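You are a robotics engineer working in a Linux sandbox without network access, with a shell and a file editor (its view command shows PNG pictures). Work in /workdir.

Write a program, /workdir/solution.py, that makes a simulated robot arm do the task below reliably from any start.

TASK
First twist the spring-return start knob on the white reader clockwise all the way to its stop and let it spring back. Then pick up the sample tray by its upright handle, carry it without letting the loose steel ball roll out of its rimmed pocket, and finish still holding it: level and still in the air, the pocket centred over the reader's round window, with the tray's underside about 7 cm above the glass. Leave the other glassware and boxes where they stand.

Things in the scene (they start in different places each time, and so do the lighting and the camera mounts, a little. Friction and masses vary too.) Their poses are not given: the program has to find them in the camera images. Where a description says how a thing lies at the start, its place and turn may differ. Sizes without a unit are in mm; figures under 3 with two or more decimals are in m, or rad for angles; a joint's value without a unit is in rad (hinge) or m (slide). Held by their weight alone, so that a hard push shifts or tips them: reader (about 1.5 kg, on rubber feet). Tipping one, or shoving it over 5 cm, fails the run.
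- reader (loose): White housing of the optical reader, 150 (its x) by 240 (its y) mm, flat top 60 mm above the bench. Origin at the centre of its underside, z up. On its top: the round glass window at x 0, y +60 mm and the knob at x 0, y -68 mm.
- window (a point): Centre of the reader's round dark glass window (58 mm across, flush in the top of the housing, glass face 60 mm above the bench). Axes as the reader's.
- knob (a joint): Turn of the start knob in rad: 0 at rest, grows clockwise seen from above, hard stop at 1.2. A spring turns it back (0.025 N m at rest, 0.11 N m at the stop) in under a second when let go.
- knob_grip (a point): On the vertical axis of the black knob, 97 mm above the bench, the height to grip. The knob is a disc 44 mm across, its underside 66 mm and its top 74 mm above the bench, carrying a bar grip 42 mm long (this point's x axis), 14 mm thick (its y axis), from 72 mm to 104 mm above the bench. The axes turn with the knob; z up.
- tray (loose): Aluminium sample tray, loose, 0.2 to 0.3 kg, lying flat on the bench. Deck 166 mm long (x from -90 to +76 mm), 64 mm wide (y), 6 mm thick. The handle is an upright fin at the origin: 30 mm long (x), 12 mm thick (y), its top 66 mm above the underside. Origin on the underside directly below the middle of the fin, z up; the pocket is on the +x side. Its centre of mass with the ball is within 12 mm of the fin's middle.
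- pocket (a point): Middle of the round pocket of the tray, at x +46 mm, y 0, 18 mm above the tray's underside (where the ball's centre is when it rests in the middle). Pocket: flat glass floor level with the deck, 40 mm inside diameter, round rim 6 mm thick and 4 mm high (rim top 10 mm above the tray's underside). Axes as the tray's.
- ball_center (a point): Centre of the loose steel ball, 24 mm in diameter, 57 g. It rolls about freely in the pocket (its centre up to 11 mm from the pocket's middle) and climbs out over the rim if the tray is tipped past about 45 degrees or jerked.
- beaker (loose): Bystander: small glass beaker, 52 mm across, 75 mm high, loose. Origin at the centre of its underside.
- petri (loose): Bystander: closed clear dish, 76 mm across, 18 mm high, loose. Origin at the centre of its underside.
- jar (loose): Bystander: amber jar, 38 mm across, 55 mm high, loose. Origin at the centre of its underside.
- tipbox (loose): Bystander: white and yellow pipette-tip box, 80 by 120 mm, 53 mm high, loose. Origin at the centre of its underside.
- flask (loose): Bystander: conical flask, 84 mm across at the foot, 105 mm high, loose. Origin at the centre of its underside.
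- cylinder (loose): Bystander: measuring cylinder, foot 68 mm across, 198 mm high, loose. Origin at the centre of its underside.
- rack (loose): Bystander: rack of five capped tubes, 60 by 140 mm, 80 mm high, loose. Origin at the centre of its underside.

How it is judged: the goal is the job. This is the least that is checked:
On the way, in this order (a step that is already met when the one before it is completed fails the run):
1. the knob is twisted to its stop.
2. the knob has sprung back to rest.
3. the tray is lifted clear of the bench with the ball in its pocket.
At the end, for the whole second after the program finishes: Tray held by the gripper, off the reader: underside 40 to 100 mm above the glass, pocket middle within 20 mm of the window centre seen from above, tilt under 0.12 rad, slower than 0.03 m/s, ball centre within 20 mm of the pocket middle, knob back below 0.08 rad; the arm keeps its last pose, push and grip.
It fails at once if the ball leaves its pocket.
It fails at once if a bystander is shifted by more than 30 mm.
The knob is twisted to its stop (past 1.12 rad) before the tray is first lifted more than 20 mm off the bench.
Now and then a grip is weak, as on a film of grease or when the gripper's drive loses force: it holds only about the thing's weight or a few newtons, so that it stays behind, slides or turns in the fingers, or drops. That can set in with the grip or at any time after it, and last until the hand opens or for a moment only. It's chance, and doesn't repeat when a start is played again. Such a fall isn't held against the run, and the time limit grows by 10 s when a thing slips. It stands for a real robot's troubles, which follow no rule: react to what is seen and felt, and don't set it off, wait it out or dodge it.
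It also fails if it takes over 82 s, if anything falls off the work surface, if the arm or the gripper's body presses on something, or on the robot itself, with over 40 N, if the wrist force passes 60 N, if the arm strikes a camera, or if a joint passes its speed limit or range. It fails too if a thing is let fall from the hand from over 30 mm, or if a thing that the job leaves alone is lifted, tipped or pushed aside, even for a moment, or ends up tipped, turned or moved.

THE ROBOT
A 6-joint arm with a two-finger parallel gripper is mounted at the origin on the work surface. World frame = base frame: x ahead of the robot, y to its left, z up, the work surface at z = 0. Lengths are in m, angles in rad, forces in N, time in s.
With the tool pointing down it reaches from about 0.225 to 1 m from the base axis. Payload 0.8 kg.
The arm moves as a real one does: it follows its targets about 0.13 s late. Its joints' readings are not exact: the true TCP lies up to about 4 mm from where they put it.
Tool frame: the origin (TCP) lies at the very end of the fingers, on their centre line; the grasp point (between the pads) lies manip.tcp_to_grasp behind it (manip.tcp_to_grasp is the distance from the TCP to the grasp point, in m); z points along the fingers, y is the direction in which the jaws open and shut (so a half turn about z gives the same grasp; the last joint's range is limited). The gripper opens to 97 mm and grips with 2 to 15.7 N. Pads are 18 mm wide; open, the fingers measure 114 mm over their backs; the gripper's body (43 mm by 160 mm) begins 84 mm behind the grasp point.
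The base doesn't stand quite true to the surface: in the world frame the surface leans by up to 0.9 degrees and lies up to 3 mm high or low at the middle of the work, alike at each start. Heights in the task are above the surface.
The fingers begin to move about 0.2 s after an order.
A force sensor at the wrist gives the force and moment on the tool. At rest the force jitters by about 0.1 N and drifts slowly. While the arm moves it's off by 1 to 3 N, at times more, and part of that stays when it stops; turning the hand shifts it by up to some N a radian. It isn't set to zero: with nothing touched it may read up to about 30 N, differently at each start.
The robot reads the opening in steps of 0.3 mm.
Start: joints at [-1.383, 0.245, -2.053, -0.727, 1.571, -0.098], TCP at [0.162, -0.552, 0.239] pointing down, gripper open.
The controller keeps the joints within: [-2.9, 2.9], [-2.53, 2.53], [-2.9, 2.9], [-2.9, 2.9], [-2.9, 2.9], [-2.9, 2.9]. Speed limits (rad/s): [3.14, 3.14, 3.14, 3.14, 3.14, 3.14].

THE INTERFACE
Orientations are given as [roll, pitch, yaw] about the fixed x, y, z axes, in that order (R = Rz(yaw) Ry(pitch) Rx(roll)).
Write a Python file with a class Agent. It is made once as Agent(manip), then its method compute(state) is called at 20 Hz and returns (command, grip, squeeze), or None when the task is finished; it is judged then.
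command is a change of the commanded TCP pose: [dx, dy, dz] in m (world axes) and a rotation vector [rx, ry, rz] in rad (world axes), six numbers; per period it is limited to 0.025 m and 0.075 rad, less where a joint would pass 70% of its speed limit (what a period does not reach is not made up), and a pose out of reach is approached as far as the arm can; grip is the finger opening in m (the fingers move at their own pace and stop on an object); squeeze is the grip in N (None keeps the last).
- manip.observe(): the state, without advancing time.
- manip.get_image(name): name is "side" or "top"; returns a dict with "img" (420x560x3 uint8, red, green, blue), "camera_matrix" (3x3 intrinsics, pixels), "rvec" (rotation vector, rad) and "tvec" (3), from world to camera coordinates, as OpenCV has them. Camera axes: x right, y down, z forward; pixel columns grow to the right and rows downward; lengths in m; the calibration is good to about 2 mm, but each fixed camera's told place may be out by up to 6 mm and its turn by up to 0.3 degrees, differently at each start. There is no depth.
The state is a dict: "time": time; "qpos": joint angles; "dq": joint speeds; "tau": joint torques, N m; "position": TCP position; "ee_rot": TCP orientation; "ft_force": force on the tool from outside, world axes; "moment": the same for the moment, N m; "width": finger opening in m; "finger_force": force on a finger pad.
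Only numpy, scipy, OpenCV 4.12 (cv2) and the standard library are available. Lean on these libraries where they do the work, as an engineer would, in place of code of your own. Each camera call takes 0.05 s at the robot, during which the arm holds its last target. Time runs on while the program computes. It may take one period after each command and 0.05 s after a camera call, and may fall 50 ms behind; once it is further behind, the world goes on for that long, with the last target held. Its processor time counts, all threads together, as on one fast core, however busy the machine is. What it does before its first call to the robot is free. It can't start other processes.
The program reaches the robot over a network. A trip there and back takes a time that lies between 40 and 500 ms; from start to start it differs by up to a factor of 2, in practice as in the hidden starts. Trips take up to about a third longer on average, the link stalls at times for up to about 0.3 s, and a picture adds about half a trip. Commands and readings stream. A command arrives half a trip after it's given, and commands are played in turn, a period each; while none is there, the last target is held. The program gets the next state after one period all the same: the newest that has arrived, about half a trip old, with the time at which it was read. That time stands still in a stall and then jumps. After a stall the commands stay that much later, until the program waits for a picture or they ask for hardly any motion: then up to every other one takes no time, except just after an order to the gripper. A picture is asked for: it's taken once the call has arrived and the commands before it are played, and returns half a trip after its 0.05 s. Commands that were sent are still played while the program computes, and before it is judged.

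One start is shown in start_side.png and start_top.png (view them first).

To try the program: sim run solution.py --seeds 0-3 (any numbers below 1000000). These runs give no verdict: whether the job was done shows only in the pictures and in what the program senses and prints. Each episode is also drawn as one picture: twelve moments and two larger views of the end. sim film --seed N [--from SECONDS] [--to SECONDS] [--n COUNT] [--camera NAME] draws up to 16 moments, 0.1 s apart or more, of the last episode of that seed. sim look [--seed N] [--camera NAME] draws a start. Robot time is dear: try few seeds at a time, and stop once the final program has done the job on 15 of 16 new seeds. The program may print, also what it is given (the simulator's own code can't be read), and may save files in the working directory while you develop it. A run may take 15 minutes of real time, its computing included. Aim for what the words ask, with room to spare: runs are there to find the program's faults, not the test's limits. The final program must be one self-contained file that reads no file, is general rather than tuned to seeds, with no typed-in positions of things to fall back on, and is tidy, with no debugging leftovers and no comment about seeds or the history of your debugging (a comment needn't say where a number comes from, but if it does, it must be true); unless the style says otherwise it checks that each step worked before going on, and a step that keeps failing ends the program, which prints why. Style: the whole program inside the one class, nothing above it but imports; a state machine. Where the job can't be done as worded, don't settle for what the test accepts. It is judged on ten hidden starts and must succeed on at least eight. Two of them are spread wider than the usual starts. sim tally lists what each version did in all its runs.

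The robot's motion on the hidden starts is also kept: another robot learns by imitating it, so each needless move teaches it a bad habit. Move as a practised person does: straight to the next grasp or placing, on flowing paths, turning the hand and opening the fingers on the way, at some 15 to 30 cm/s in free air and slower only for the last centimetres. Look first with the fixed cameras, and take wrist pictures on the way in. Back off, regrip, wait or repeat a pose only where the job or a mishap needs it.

View /workdir/start_side.png

View /workdir/start_top.png

```bash
cd /workdir; ls -la; sim --help; sim run --help; sim look --help; sim film --help; nproc; python3 -V
```

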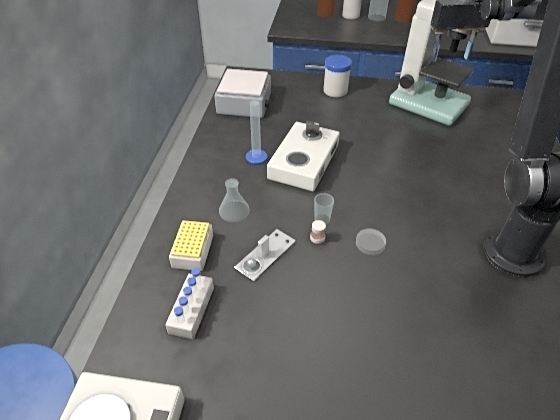

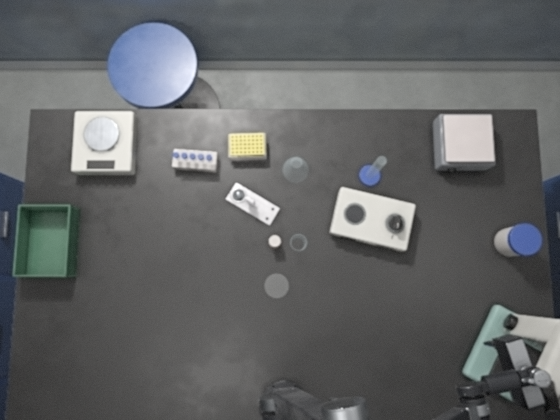

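```text
total 584
drwxr-xr-x  3 agent agent   4096 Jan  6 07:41 .
drwxr-xr-x 23 root  root    4096 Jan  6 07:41 ..
drwxr-xr-x  2 agent agent   4096 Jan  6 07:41 pics
-rw-r--r--  1 agent agent 300211 Jan  1  1970 start_side.png
-rw-r--r--  1 agent agent 280719 Jan  1  1970 start_top.png
usage: sim [-h] {run,look,film,tally} ...

positional arguments:
  {run,look,film,tally}

options:
  -h, --help            show this help message and exit
usage: sim run [-h] [--seeds SEEDS] [--film] program

positional arguments:
  program

options:
  -h, --help     show this help message and exit
  --seeds SEEDS
  --film
usage: sim look [-h] [--seed SEED] [--camera CAMERA]

options:
  -h, --help       show this help message and exit
  --seed SEED
  --camera CAMERA
usage: sim film [-h] [--seed SEED] [--from START] [--to STOP] [--n N]
                [--camera CAMERA]

options:
  -h, --help       show this help message and exit
  --seed SEED
  --from START
  --to STOP
  --n N
  --camera CAMERA
4
Python 3.13.15
```

```bash
cd /workdir; for s in 1 2 3; do sim look --seed $s; done; ls -la pics; python3 -c "import cv2,scipy,numpy;print(cv2.__version__,scipy.__version__,numpy.__version__)"; pip list 2>/dev/null | head -40; sim tally
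```

```text
picture: /workdir/pics/look_1.png
picture: /workdir/pics/look_2.png
picture: /workdir/pics/look_3.png
total 892
drwxr-xr-x 2 agent agent   4096 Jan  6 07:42 .
drwxr-xr-x 3 agent agent   4096 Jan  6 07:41 ..
-rw-r--r-- 1 agent agent 296114 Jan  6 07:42 look_1.png
-rw-r--r-- 1 agent agent 300807 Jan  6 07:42 look_2.png
-rw-r--r-- 1 agent agent 301234 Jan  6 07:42 look_3.png
4.12.0 1.16.1 2.3.5
no runs yet
```

```bash
cd /workdir; cat > cap.py <<'E'
import numpy as np, cv2, pickle, time, os
class Agent:
    def __init__(s, manip):
        s.m=manip
        print([a for a in dir(manip) if not a.startswith('_')], manip.tcp_to_grasp)
    def compute(s, st):
        d={'st':st}
        for n in ('top','side'):
            d[n]=[s.m.get_image(n) for i in range(2)]
        d['st2']=s.m.observe()
        os.makedirs('data',exist_ok=True)
        k=len(os.listdir('data'))
        pickle.dump(d,open('data/c%02d.pkl'%k,'wb'))
        print(k, st['time'], d['st2']['time'])
        if k==0:
            print(st)
        for n in ('top','side'):
            print({a:np.round(b,4).tolist() for a,b in d[n][0].items() if a!='img'})
        return None
E
sim run cap.py --seeds 0-3; ls data pics
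```

```text
seed 0: ran (1.77 s)
  peaks (forces smoothed over 0.04 s; joint_speed as a share of its limit): {'wrist_N': 0.02, 'joint_speed': 0.0}
  printed:
    ['MotionError', 'get_image', 'observe', 'tcp_to_grasp'] 0.0115
    3 0.0 0.45
    {'camera_matrix': [[500.3082, 0.0, 277.9061], [0.0, 500.3082, 208.7254], [0.0, 0.0, 1.0]], 'rvec': [2.1198, -2.1357, 0.1889], 'tvec': [0.0166, 0.5966, 1.4943]}
    {'camera_matrix': [[457.7764, 0.0, 279.5206], [0.0, 457.7764, 212.0397], [0.0, 0.0, 1.0]], 'rvec': [0.184, -2.8651, 1.1605], 'tvec': [0.5884, 0.1034, 1.1604]}
seed 1: ran (1.88 s)
  peaks (forces smoothed over 0.04 s; joint_speed as a share of its limit): {'wrist_N': 0.02, 'joint_speed': 0.0}
  printed:
    ['MotionError', 'get_image', 'observe', 'tcp_to_grasp'] 0.0115
    2 0.0 0.55
    {'camera_matrix': [[500.3082, 0.0, 277.9061], [0.0, 500.3082, 208.7254], [0.0, 0.0, 1.0]], 'rvec': [2.101, -2.1451, 0.1899], 'tvec': [0.0388, 0.5895, 1.5156]}
    {'camera_matrix': [[457.7764, 0.0, 279.5206], [0.0, 457.7764, 212.0397], [0.0, 0.0, 1.0]], 'rvec': [0.1165, -2.8593, 1.1453], 'tvec': [0.5901, 0.0696, 1.1839]}
seed 2: ran (1.82 s)
  peaks (forces smoothed over 0.04 s; joint_speed as a share of its limit): {'wrist_N': 0.02, 'joint_speed': 0.0}
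  printed:
    ['MotionError', 'get_image', 'observe', 'tcp_to_grasp'] 0.0115
    1 0.0 0.4917
    {'camera_matrix': [[500.3082, 0.0, 277.9061], [0.0, 500.3082, 208.7254], [0.0, 0.0, 1.0]], 'rvec': [2.149, -2.1202, 0.213], 'tvec': [0.004, 0.5993, 1.5223]}
    {'camera_matrix': [[457.7764, 0.0, 279.5206], [0.0, 457.7764, 212.0397], [0.0, 0.0, 1.0]], 'rvec': [0.1827, -2.8575, 1.1459], 'tvec': [0.6011, 0.106, 1.1938]}
seed 3: ran (1.74 s)
  peaks (forces smoothed over 0.04 s; joint_speed as a share of its limit): {'wrist_N': 0.02, 'joint_speed': 0.0}
  printed:
    ['MotionError', 'get_image', 'observe', 'tcp_to_grasp'] 0.0115
    0 0.0 0.425
    {'time': 0.0, 'qpos': array([-1.3833821 ,  0.24579889, -2.0532395 , -0.72615511,  1.57082636,
           -0.09840028]), 'dq': array([-0.00039626,  0.00065904,  0.00045398,  0.00144302, -0.00036071,
           -0.00074523]), 'tau': array([-1.67284499e-01, -1.84583059e+01,  7.96109850e+00, -1.48812173e+00,
            7.82438661e-03, -4.57862006e-03]), 'position': array([ 0.16201178, -0.55114339,  0.23772129]), 'ee_rot': array([-3.14135774e+00,  2.07390267e-03, -1.28498161e+00]), 'ft_force': array([ 5.46604049, -0.10461532,  0.34905091]), 'moment': array([-0.0136981 , -0.06886353,  0.0517819 ]), 'finger_force': 0.0, 'width': 0.096642}
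    {'camera_matrix': [[500.3082, 0.0, 277.9061], [0.0, 500.3082, 208.7254], [0.0, 0.0, 1.0]], 'rvec': [2.1598, -2.1111, 0.1613], 'tvec': [0.0237, 0.5783, 1.5316]}
    {'camera_matrix': [[457.7764, 0.0, 279.5206], [0.0, 457.7764, 212.0397], [0.0, 0.0, 1.0]], 'rvec': [0.1697, -2.8419, 1.2001], 'tvec': [0.5742, 0.1145, 1.175]}
4 run
data:
c00.pkl
c01.pkl
c02.pkl
c03.pkl

pics:
look_1.png
look_2.png
look_3.png
```

```bash
cd /workdir; cat > v.py <<'E'
import numpy as np, cv2, pickle
rows=[]
for k in range(4):
    d=pickle.load(open('data/c%02d.pkl'%k,'rb'))
    for n in ('top','side'):
        c=d[n][0]; R=cv2.Rodrigues(np.array(c['rvec']))[0]; print(n,-R.T@c['tvec'], np.std(d[n][0]['img'].astype(float)-d[n][1]['img'])/1.414)
    t=d['top'][0]['img'][110:320,150:450]; s=d['side'][0]['img'][90:300,130:430]
    rows.append(np.hstack([cv2.resize(x,None,fx=3,fy=3,interpolation=cv2.INTER_CUBIC) for x in (t,s)]))
cv2.imwrite('a.png',np.vstack(rows[:2])[...,::-1]);cv2.imwrite('b.png',np.vstack(rows[2:])[...,::-1])
E
python3 v.py
```

View /workdir/a.png

View /workdir/b.png

```text
top [0.32921725 0.02227441 1.60373454] 1.6231126732615144
side [0.47294924 0.8260685  0.904151  ] 1.6892934333392855
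top [0.31512145 0.03827019 1.60492006] 1.568937988010172
side [0.48923188 0.81986758 0.94132814] 1.5742243452644256
top [0.30393604 0.02181241 1.5978703 ] 1.5572298500111903
side [0.49243707 0.81684615 0.91915584] 1.840389091106598
top [0.32258344 0.01161045 1.57635035] 1.6111015808063442
side [0.49340987 0.8022156  0.90363713] 1.708145622075287
```

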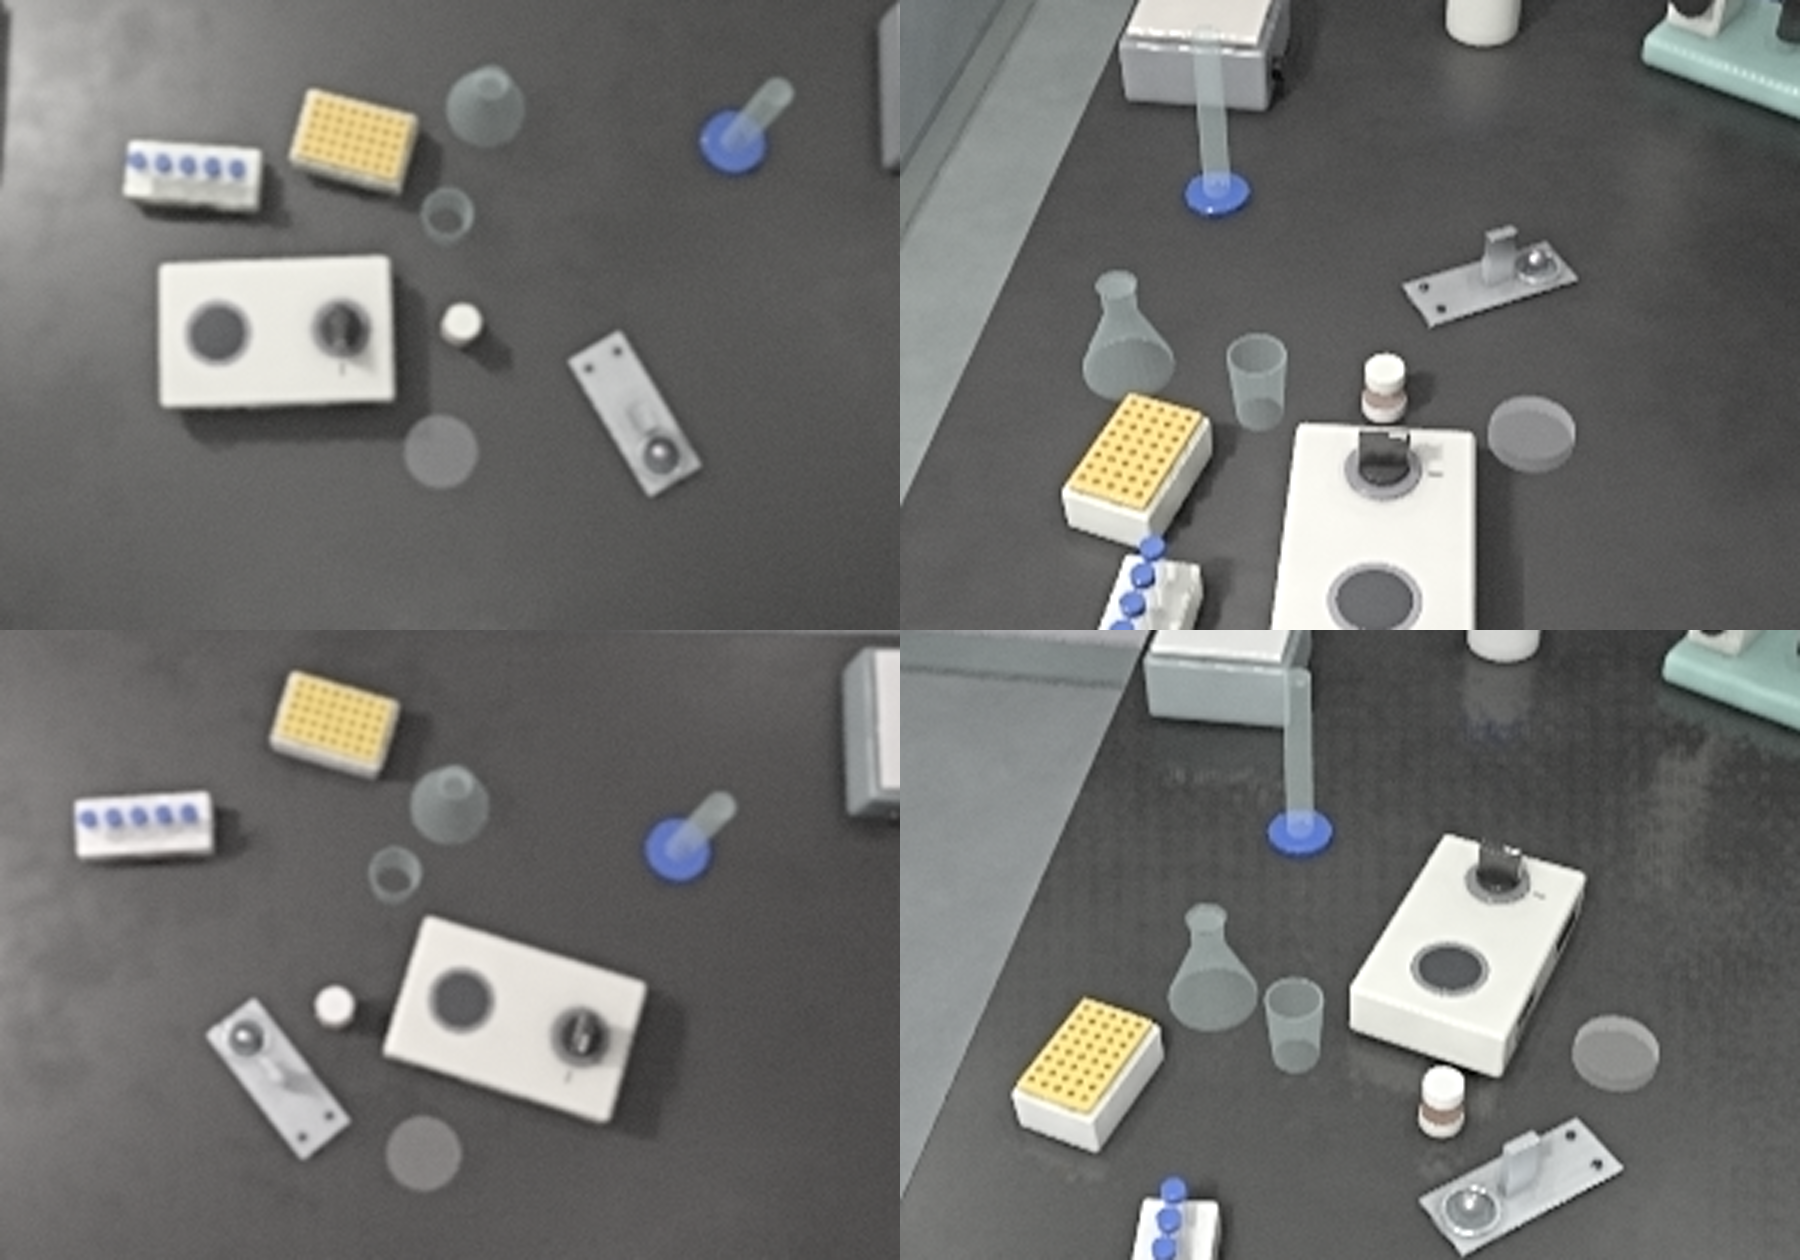

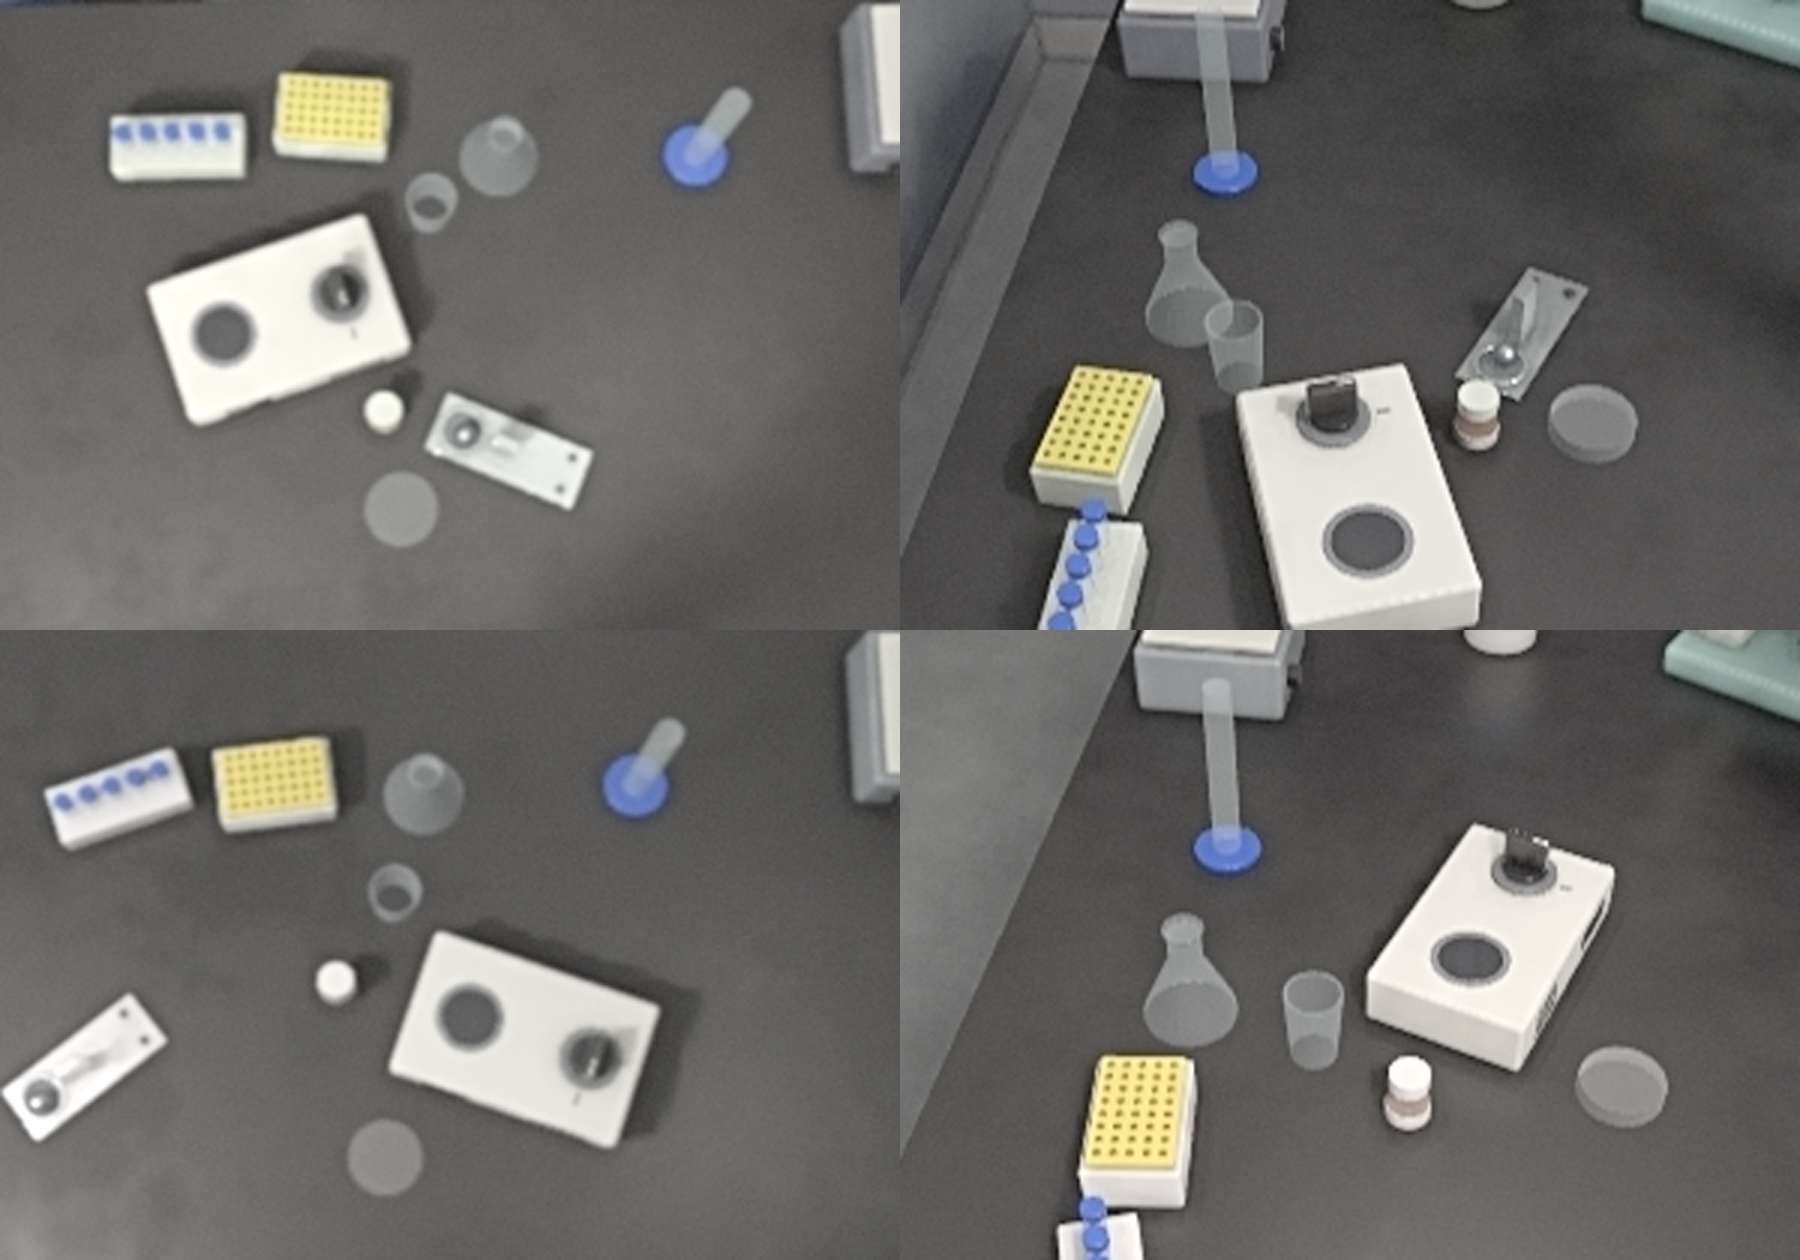

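```bash
cd /workdir; cat > cap.py <<'E'
import numpy as np, pickle, zlib
class Agent:
    def __init__(s, manip):
        s.m=manip
    def compute(s, st):
        d={'st':st}
        for n in ('top','side'):
            d[n]=[s.m.get_image(n)]
        k='%04d'%(zlib.crc32(np.array(d['top'][0]['tvec']).tobytes())%10000)
        pickle.dump(d,open('data/d%s.pkl'%k,'wb'))
        print(k, s.m.observe()['time'])
        return None
E
sim run cap.py --seeds 4-19 | grep -v -e peaks -e printed | paste - -
cat > v.py <<'E'
import numpy as np, cv2, pickle,glob
fs=sorted(glob.glob('data/*.pkl'))
for n in ('top','side'):
    ims=[]
    for f in fs:
        d=pickle.load(open(f,'rb')); im=d[n][0]['img']
        im=(im[90:370,90:490] if n=='top' else im[70:350,80:480]).copy(); cv2.putText(im,f[5:-4],(5,270),0,.5,(255,255,0)); ims.append(im)
    cv2.imwrite(n+'.png',np.vstack([np.hstack(ims[i:i+4]) for i in range(0,20,4)])[...,::-1])
E
python3 v.py
```

View /workdir/top.png

View /workdir/side.png

```text
seed 4: ran (1.56 s)	    1207 0.2333
seed 5: ran (1.54 s)	    3990 0.2167
seed 6: ran (1.52 s)	    7450 0.2
seed 7: ran (1.55 s)	    7523 0.225
seed 8: ran (1.52 s)	    0941 0.2
seed 9: ran (1.53 s)	    4626 0.2167
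seed 10: ran (1.56 s)	    7288 0.2333
seed 11: ran (1.59 s)	    9424 0.2583
seed 12: ran (1.52 s)	    0306 0.2
seed 13: ran (1.59 s)	    5130 0.2583
seed 14: ran (1.53 s)	    6968 0.2167
seed 15: ran (1.52 s)	    6200 0.2
seed 16: ran (1.52 s)	    3594 0.2
seed 17: ran (1.56 s)	    3114 0.2333
seed 18: ran (1.57 s)	    4882 0.25
seed 19: ran (1.53 s)	    7448 0.2167
16 run
```

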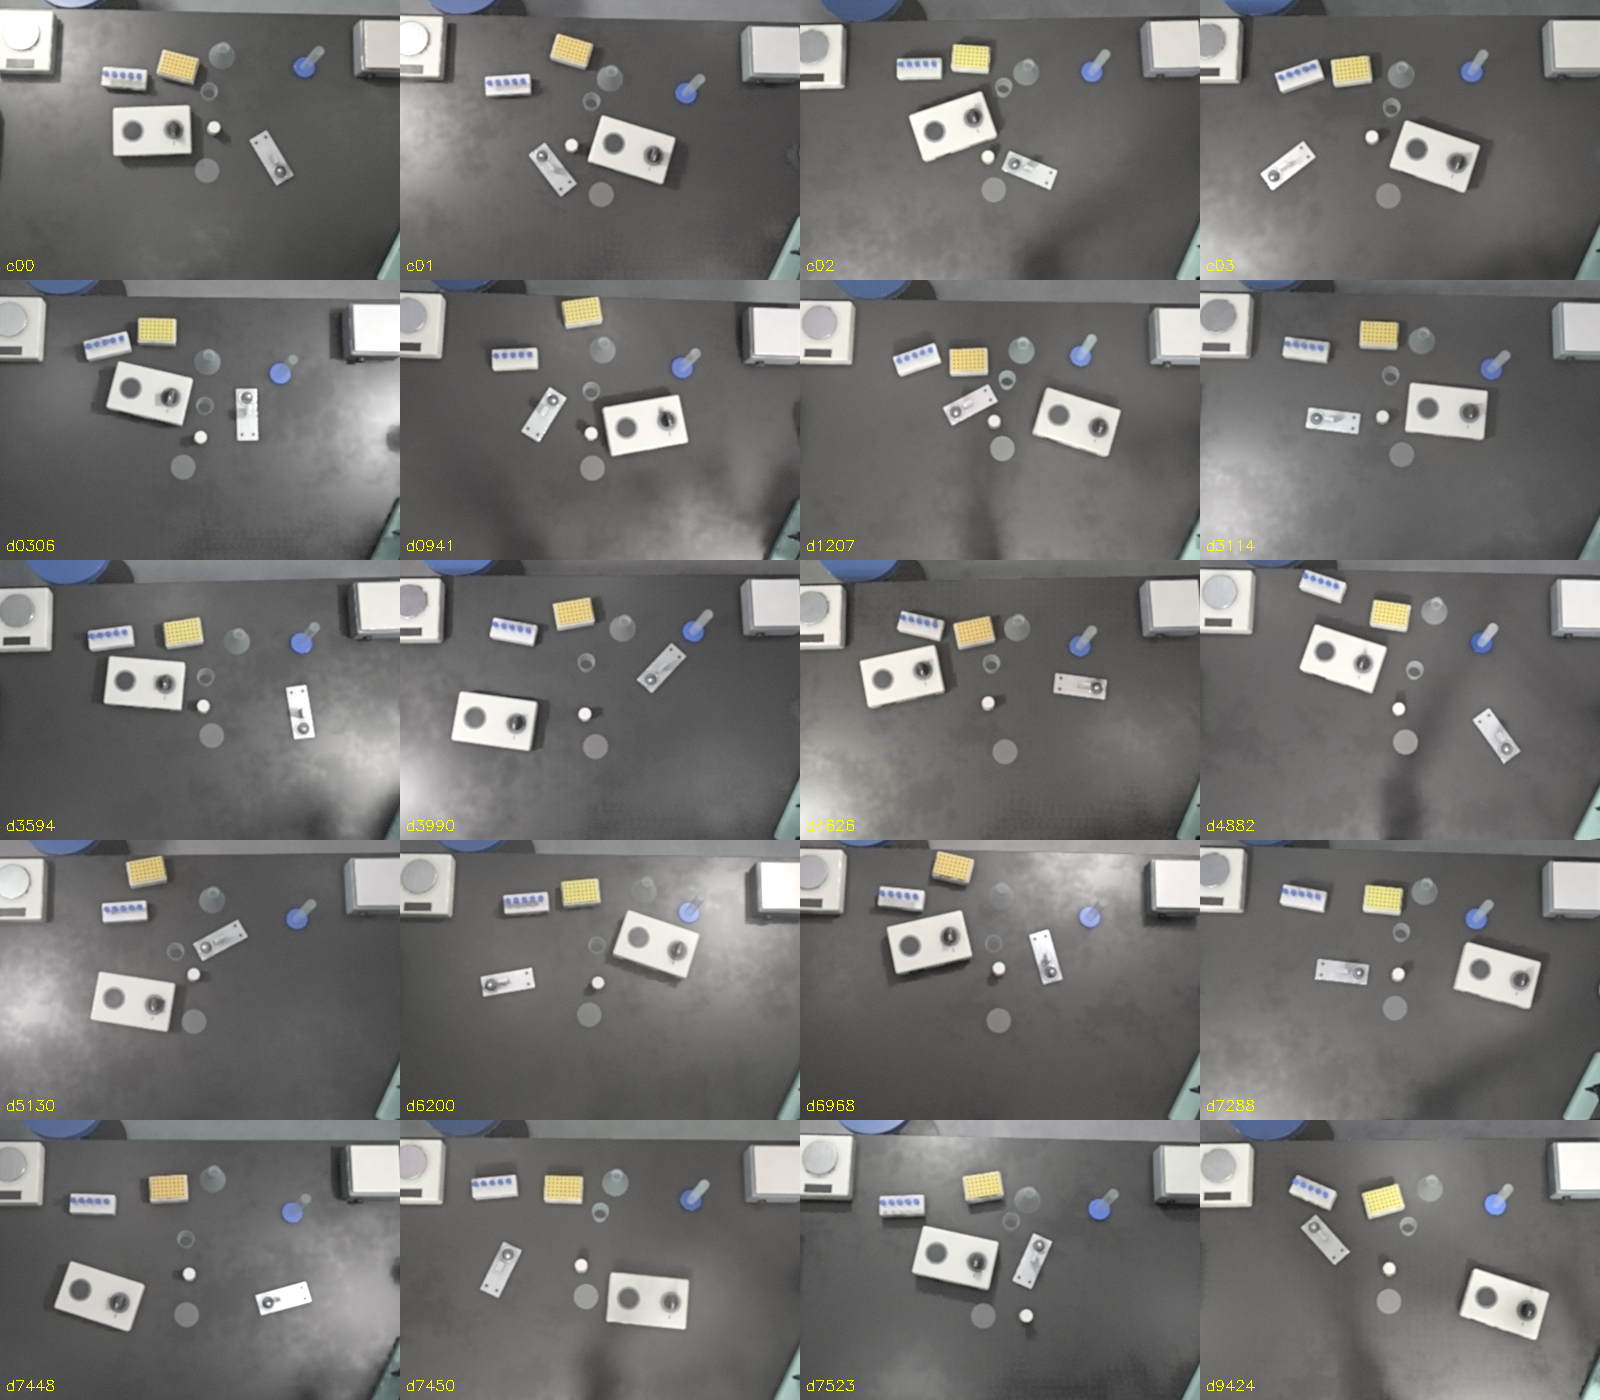

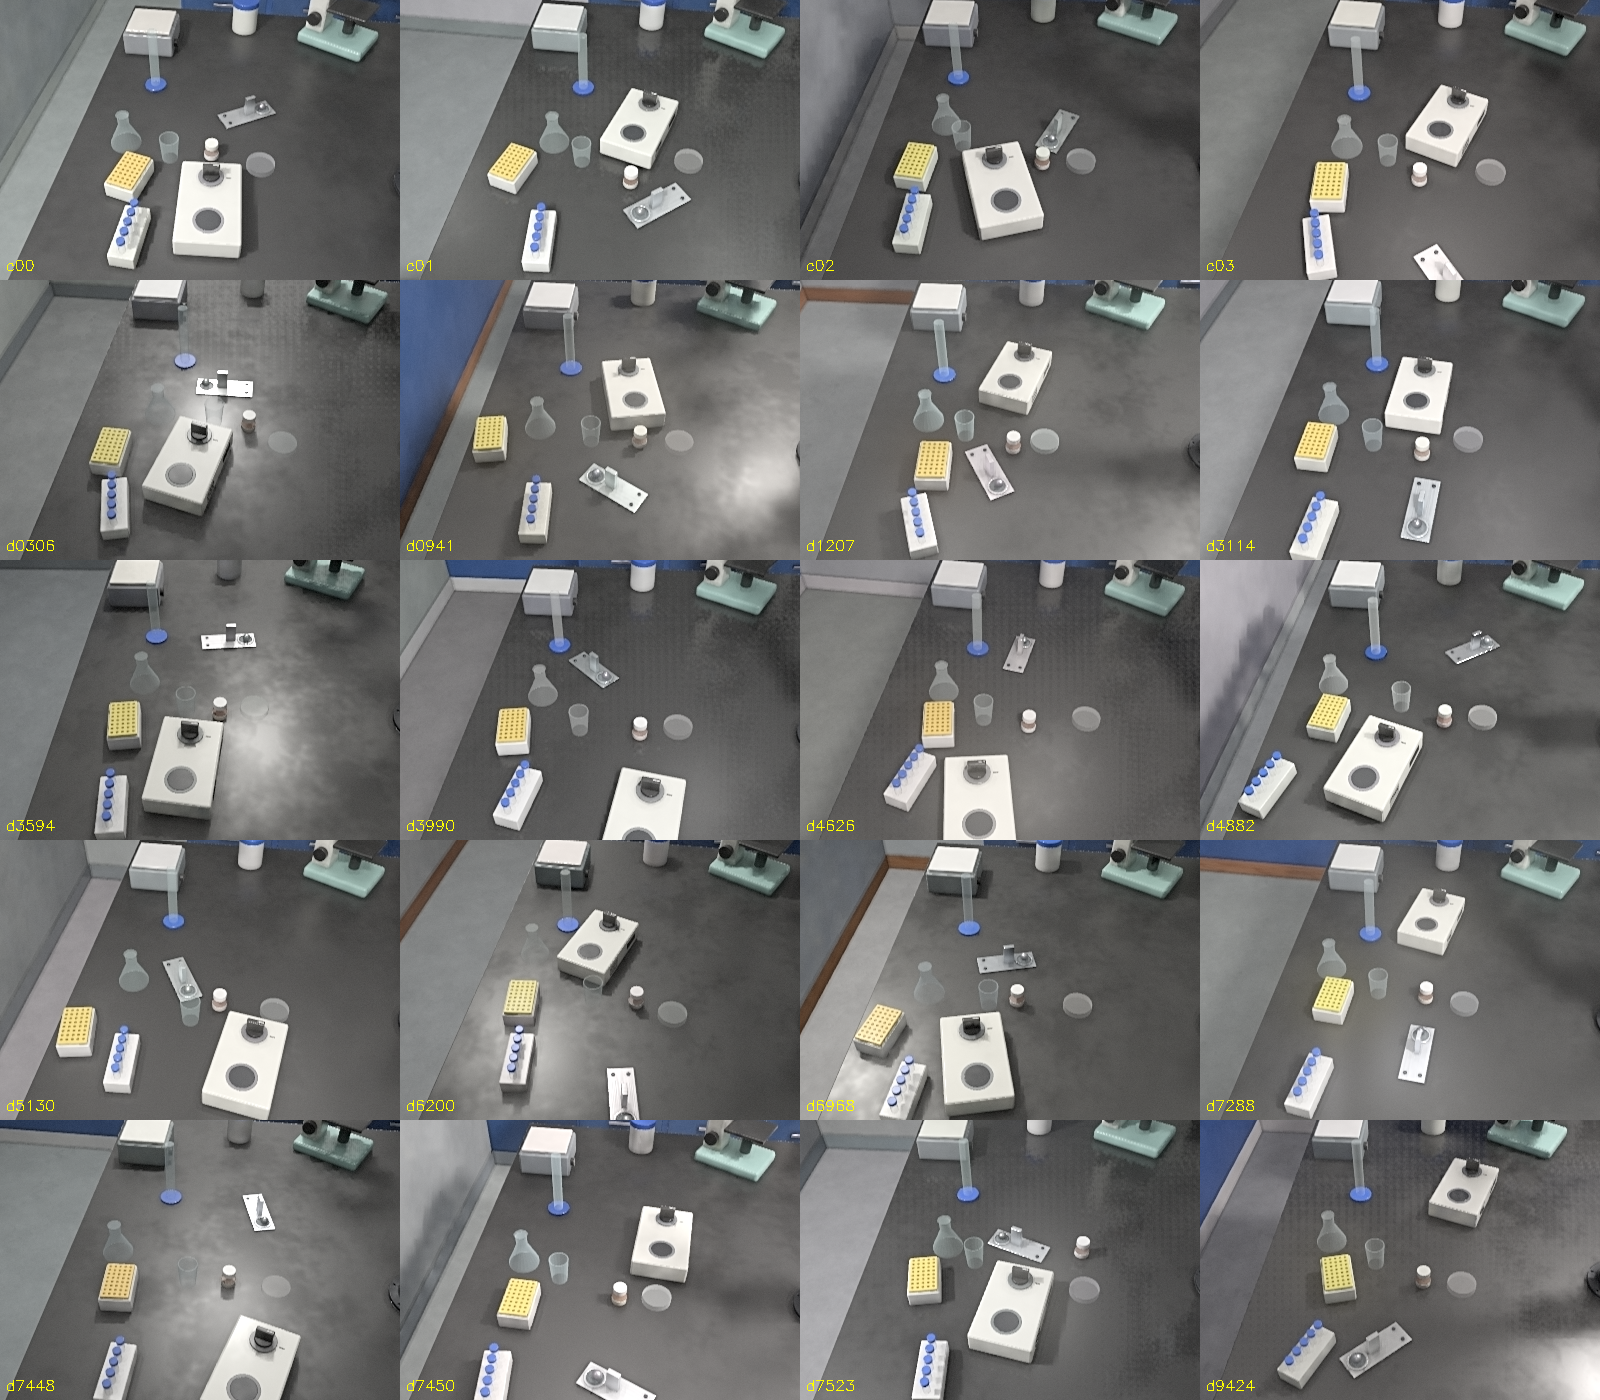

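```bash
cd /workdir; cat > p.py <<'E'
import numpy as np, cv2, pickle,glob,time
def cam(c):
    return c['camera_matrix'],cv2.Rodrigues(np.array(c['rvec']))[0],np.array(c['tvec']).ravel()
def rect(c,A,z,size):
    K,R,t=cam(c); H=K@np.c_[R[:,0],R[:,1],R[:,2]*z+t]@A
    return cv2.warpPerspective(c['img'],H,size,flags=cv2.INTER_LINEAR|cv2.WARP_INVERSE_MAP,borderMode=cv2.BORDER_REPLICATE)
def search(c,z,box,discs,res,n):
    x0,y0=.15,-.6
    A=np.array([[res,0,x0],[0,res,y0],[0,0,1]])
    g=rect(c,A,z,(int(.75/res),int(1.2/res))).min(2).astype(np.float32)
    g=np.log(cv2.GaussianBlur(g,(0,0),.8)+20)
    def grad(g): return np.dstack([cv2.Sobel(g,-1,1,0),cv2.Sobel(g,-1,0,1)])/8
    G=grad(g); G/=np.linalg.norm(G,axis=2,keepdims=True)+.03
    r=int(np.hypot(max(-box[0],box[1]),box[2])/res)+3
    u,v=np.meshgrid(*[np.arange(-r,r+1)*res]*2)
    out=[]
    for a in np.arange(n)*2*np.pi/n:
        x=u*np.cos(a)+v*np.sin(a); y=-u*np.sin(a)+v*np.cos(a)
        d=np.minimum(np.minimum(x-box[0],box[1]-x),box[2]-abs(y))
        for cx,cy,rr in discs: d=np.minimum(d,np.hypot(x-cx,y-cy)-rr)
        T=grad(np.clip(d/res+.5,0,1).astype(np.float32)); T/=np.linalg.norm(T,axis=2).sum()
        S=cv2.filter2D(G[...,0],-1,T[...,0])+cv2.filter2D(G[...,1],-1,T[...,1])
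        _,m,_,p=cv2.minMaxLoc(S); out.append((m,x0+p[0]*res,y0+p[1]*res,a))
    out=np.array(sorted(out,reverse=True)); b=out[0]
    far=out[np.hypot(*(out[:,1:3]-b[1:3]).T)>.05]; flip=out[np.cos(out[:,3]-b[3])<-.9]
    return b,far[0,0],flip[0,0]
if __name__=='__main__':
  T=[];Rr=[];P={}
  for f in sorted(glob.glob('data/*.pkl')):
    d=pickle.load(open(f,'rb')); c=d['top'][0]; t=time.process_time()
    r=search(c,.06,(-.075,.075,.12),[(0,.06,.033),(0,-.068,.028)],.006,72)
    t1=time.process_time()
    q=search(c,.006,(-.09,.076,.032),[(.046,0,.02),(-.075,.017,.005),(-.075,-.017,.005)],.004,60)
    print(f,np.round(r[0],3),np.round(r[1:],2),np.round(q[0],3),np.round(q[1:],2),round(t1-t,2),round(time.process_time()-t1,2))
    P[f]=(r[0][1:],q[0][1:])
    for L,b,z,sz in((T,q[0],.006,(220,110)),(Rr,r[0],.06,(220,280))):
        cs,sn=np.cos(b[3]),np.sin(b[3]); A=np.array([[cs,-sn,b[1]],[sn,cs,b[2]],[0,0,1]])@np.array([[.001,0,-sz[0]/2000],[0,-.001,sz[1]/2000],[0,0,1]])
        L.append(np.hstack([rect(c,A,z,sz),rect(d['side'][0],A,z,sz)]))
  pickle.dump(P,open('coarse.pk','wb'))
  cv2.imwrite('a.png',np.vstack([np.hstack(L[i:i+4]) for L in (T,Rr[:12]) for i in range(0,len(L),4)])[...,::-1])
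E
python3 p.py
```

View /workdir/a.png

```text
data/c00.pkl [0.857 0.54  0.15  0.087] [0.38 0.83] [ 0.769  0.458 -0.236  3.665] [0.52 0.59] 0.36 0.73
data/c01.pkl [ 0.869  0.504 -0.126  6.021] [0.35 0.84] [0.767 0.45  0.128 0.733] [0.59 0.53] 0.33 0.71
data/c02.pkl [0.857 0.57  0.138 0.349] [0.48 0.82] [ 0.775  0.434 -0.096  1.152] [0.49 0.59] 0.35 0.62
data/c03.pkl [ 0.863  0.48  -0.132  5.934] [0.41 0.85] [0.781 0.454 0.336 2.199] [0.53 0.59] 0.33 0.61
data/d0306.pkl [0.865 0.612 0.138 6.021] [0.4  0.85] [ 0.798  0.562 -0.172  0.   ] [0.5  0.59] 0.32 0.63
data/d0941.pkl [ 0.865  0.516 -0.174  0.175] [0.37 0.85] [0.805 0.554 0.136 5.76 ] [0.48 0.59] 0.31 0.55
data/d1207.pkl [ 0.845  0.528 -0.24   6.021] [0.38 0.82] [0.791 0.586 0.1   2.094] [0.5  0.58] 0.34 0.63
data/d3114.pkl [ 0.868  0.546 -0.138  6.196] [0.45 0.83] [0.773 0.518 0.228 1.466] [0.43 0.57] 0.38 0.65
data/d3594.pkl [0.868 0.594 0.168 6.196] [0.41 0.87] [ 0.776  0.486 -0.328  3.246] [0.49 0.57] 0.34 0.54
data/d3990.pkl [0.856 0.462 0.306 6.109] [0.4  0.84] [ 0.753  0.622 -0.216  2.409] [0.52 0.55] 0.37 0.56
data/d4626.pkl [0.859 0.624 0.288 0.175] [0.41 0.84] [ 0.751  0.582 -0.284  4.503] [0.47 0.56] 0.29 0.66
data/d4882.pkl [0.857 0.636 0.18  6.021] [0.37 0.84] [ 0.781  0.402 -0.312  3.77 ] [0.39 0.57] 0.38 0.67
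data/d5130.pkl [0.84  0.468 0.198 6.109] [0.35 0.82] [ 0.733  0.662 -0.068  2.094] [0.54 0.55] 0.34 0.68
data/d6200.pkl [ 0.812  0.63  -0.174  5.934] [0.37 0.78] [0.759 0.51  0.304 1.78 ] [0.63 0.58] 0.35 0.67
data/d6968.pkl [0.872 0.624 0.204 0.262] [0.44 0.86] [ 0.77   0.586 -0.172  3.456] [0.55 0.55] 0.34 0.68
data/d7288.pkl [ 0.848  0.534 -0.33   6.021] [0.44 0.81] [0.767 0.534 0.152 4.608] [0.46 0.58] 0.35 0.56
data/d7448.pkl [0.848 0.432 0.288 5.934] [0.41 0.84] [ 0.747  0.426 -0.28   1.885] [0.5  0.56] 0.27 0.51
data/d7450.pkl [ 0.848  0.414 -0.174  6.196] [0.37 0.82] [0.771 0.514 0.284 5.864] [0.5  0.58] 0.34 0.55
data/d7523.pkl [0.868 0.534 0.138 6.109] [0.38 0.85] [ 0.808  0.546 -0.108  5.864] [0.52 0.59] 0.32 0.65
data/d9424.pkl [ 0.86   0.384 -0.324  5.934] [0.39 0.84] [0.783 0.606 0.248 0.733] [0.55 0.61] 0.36 0.61
```

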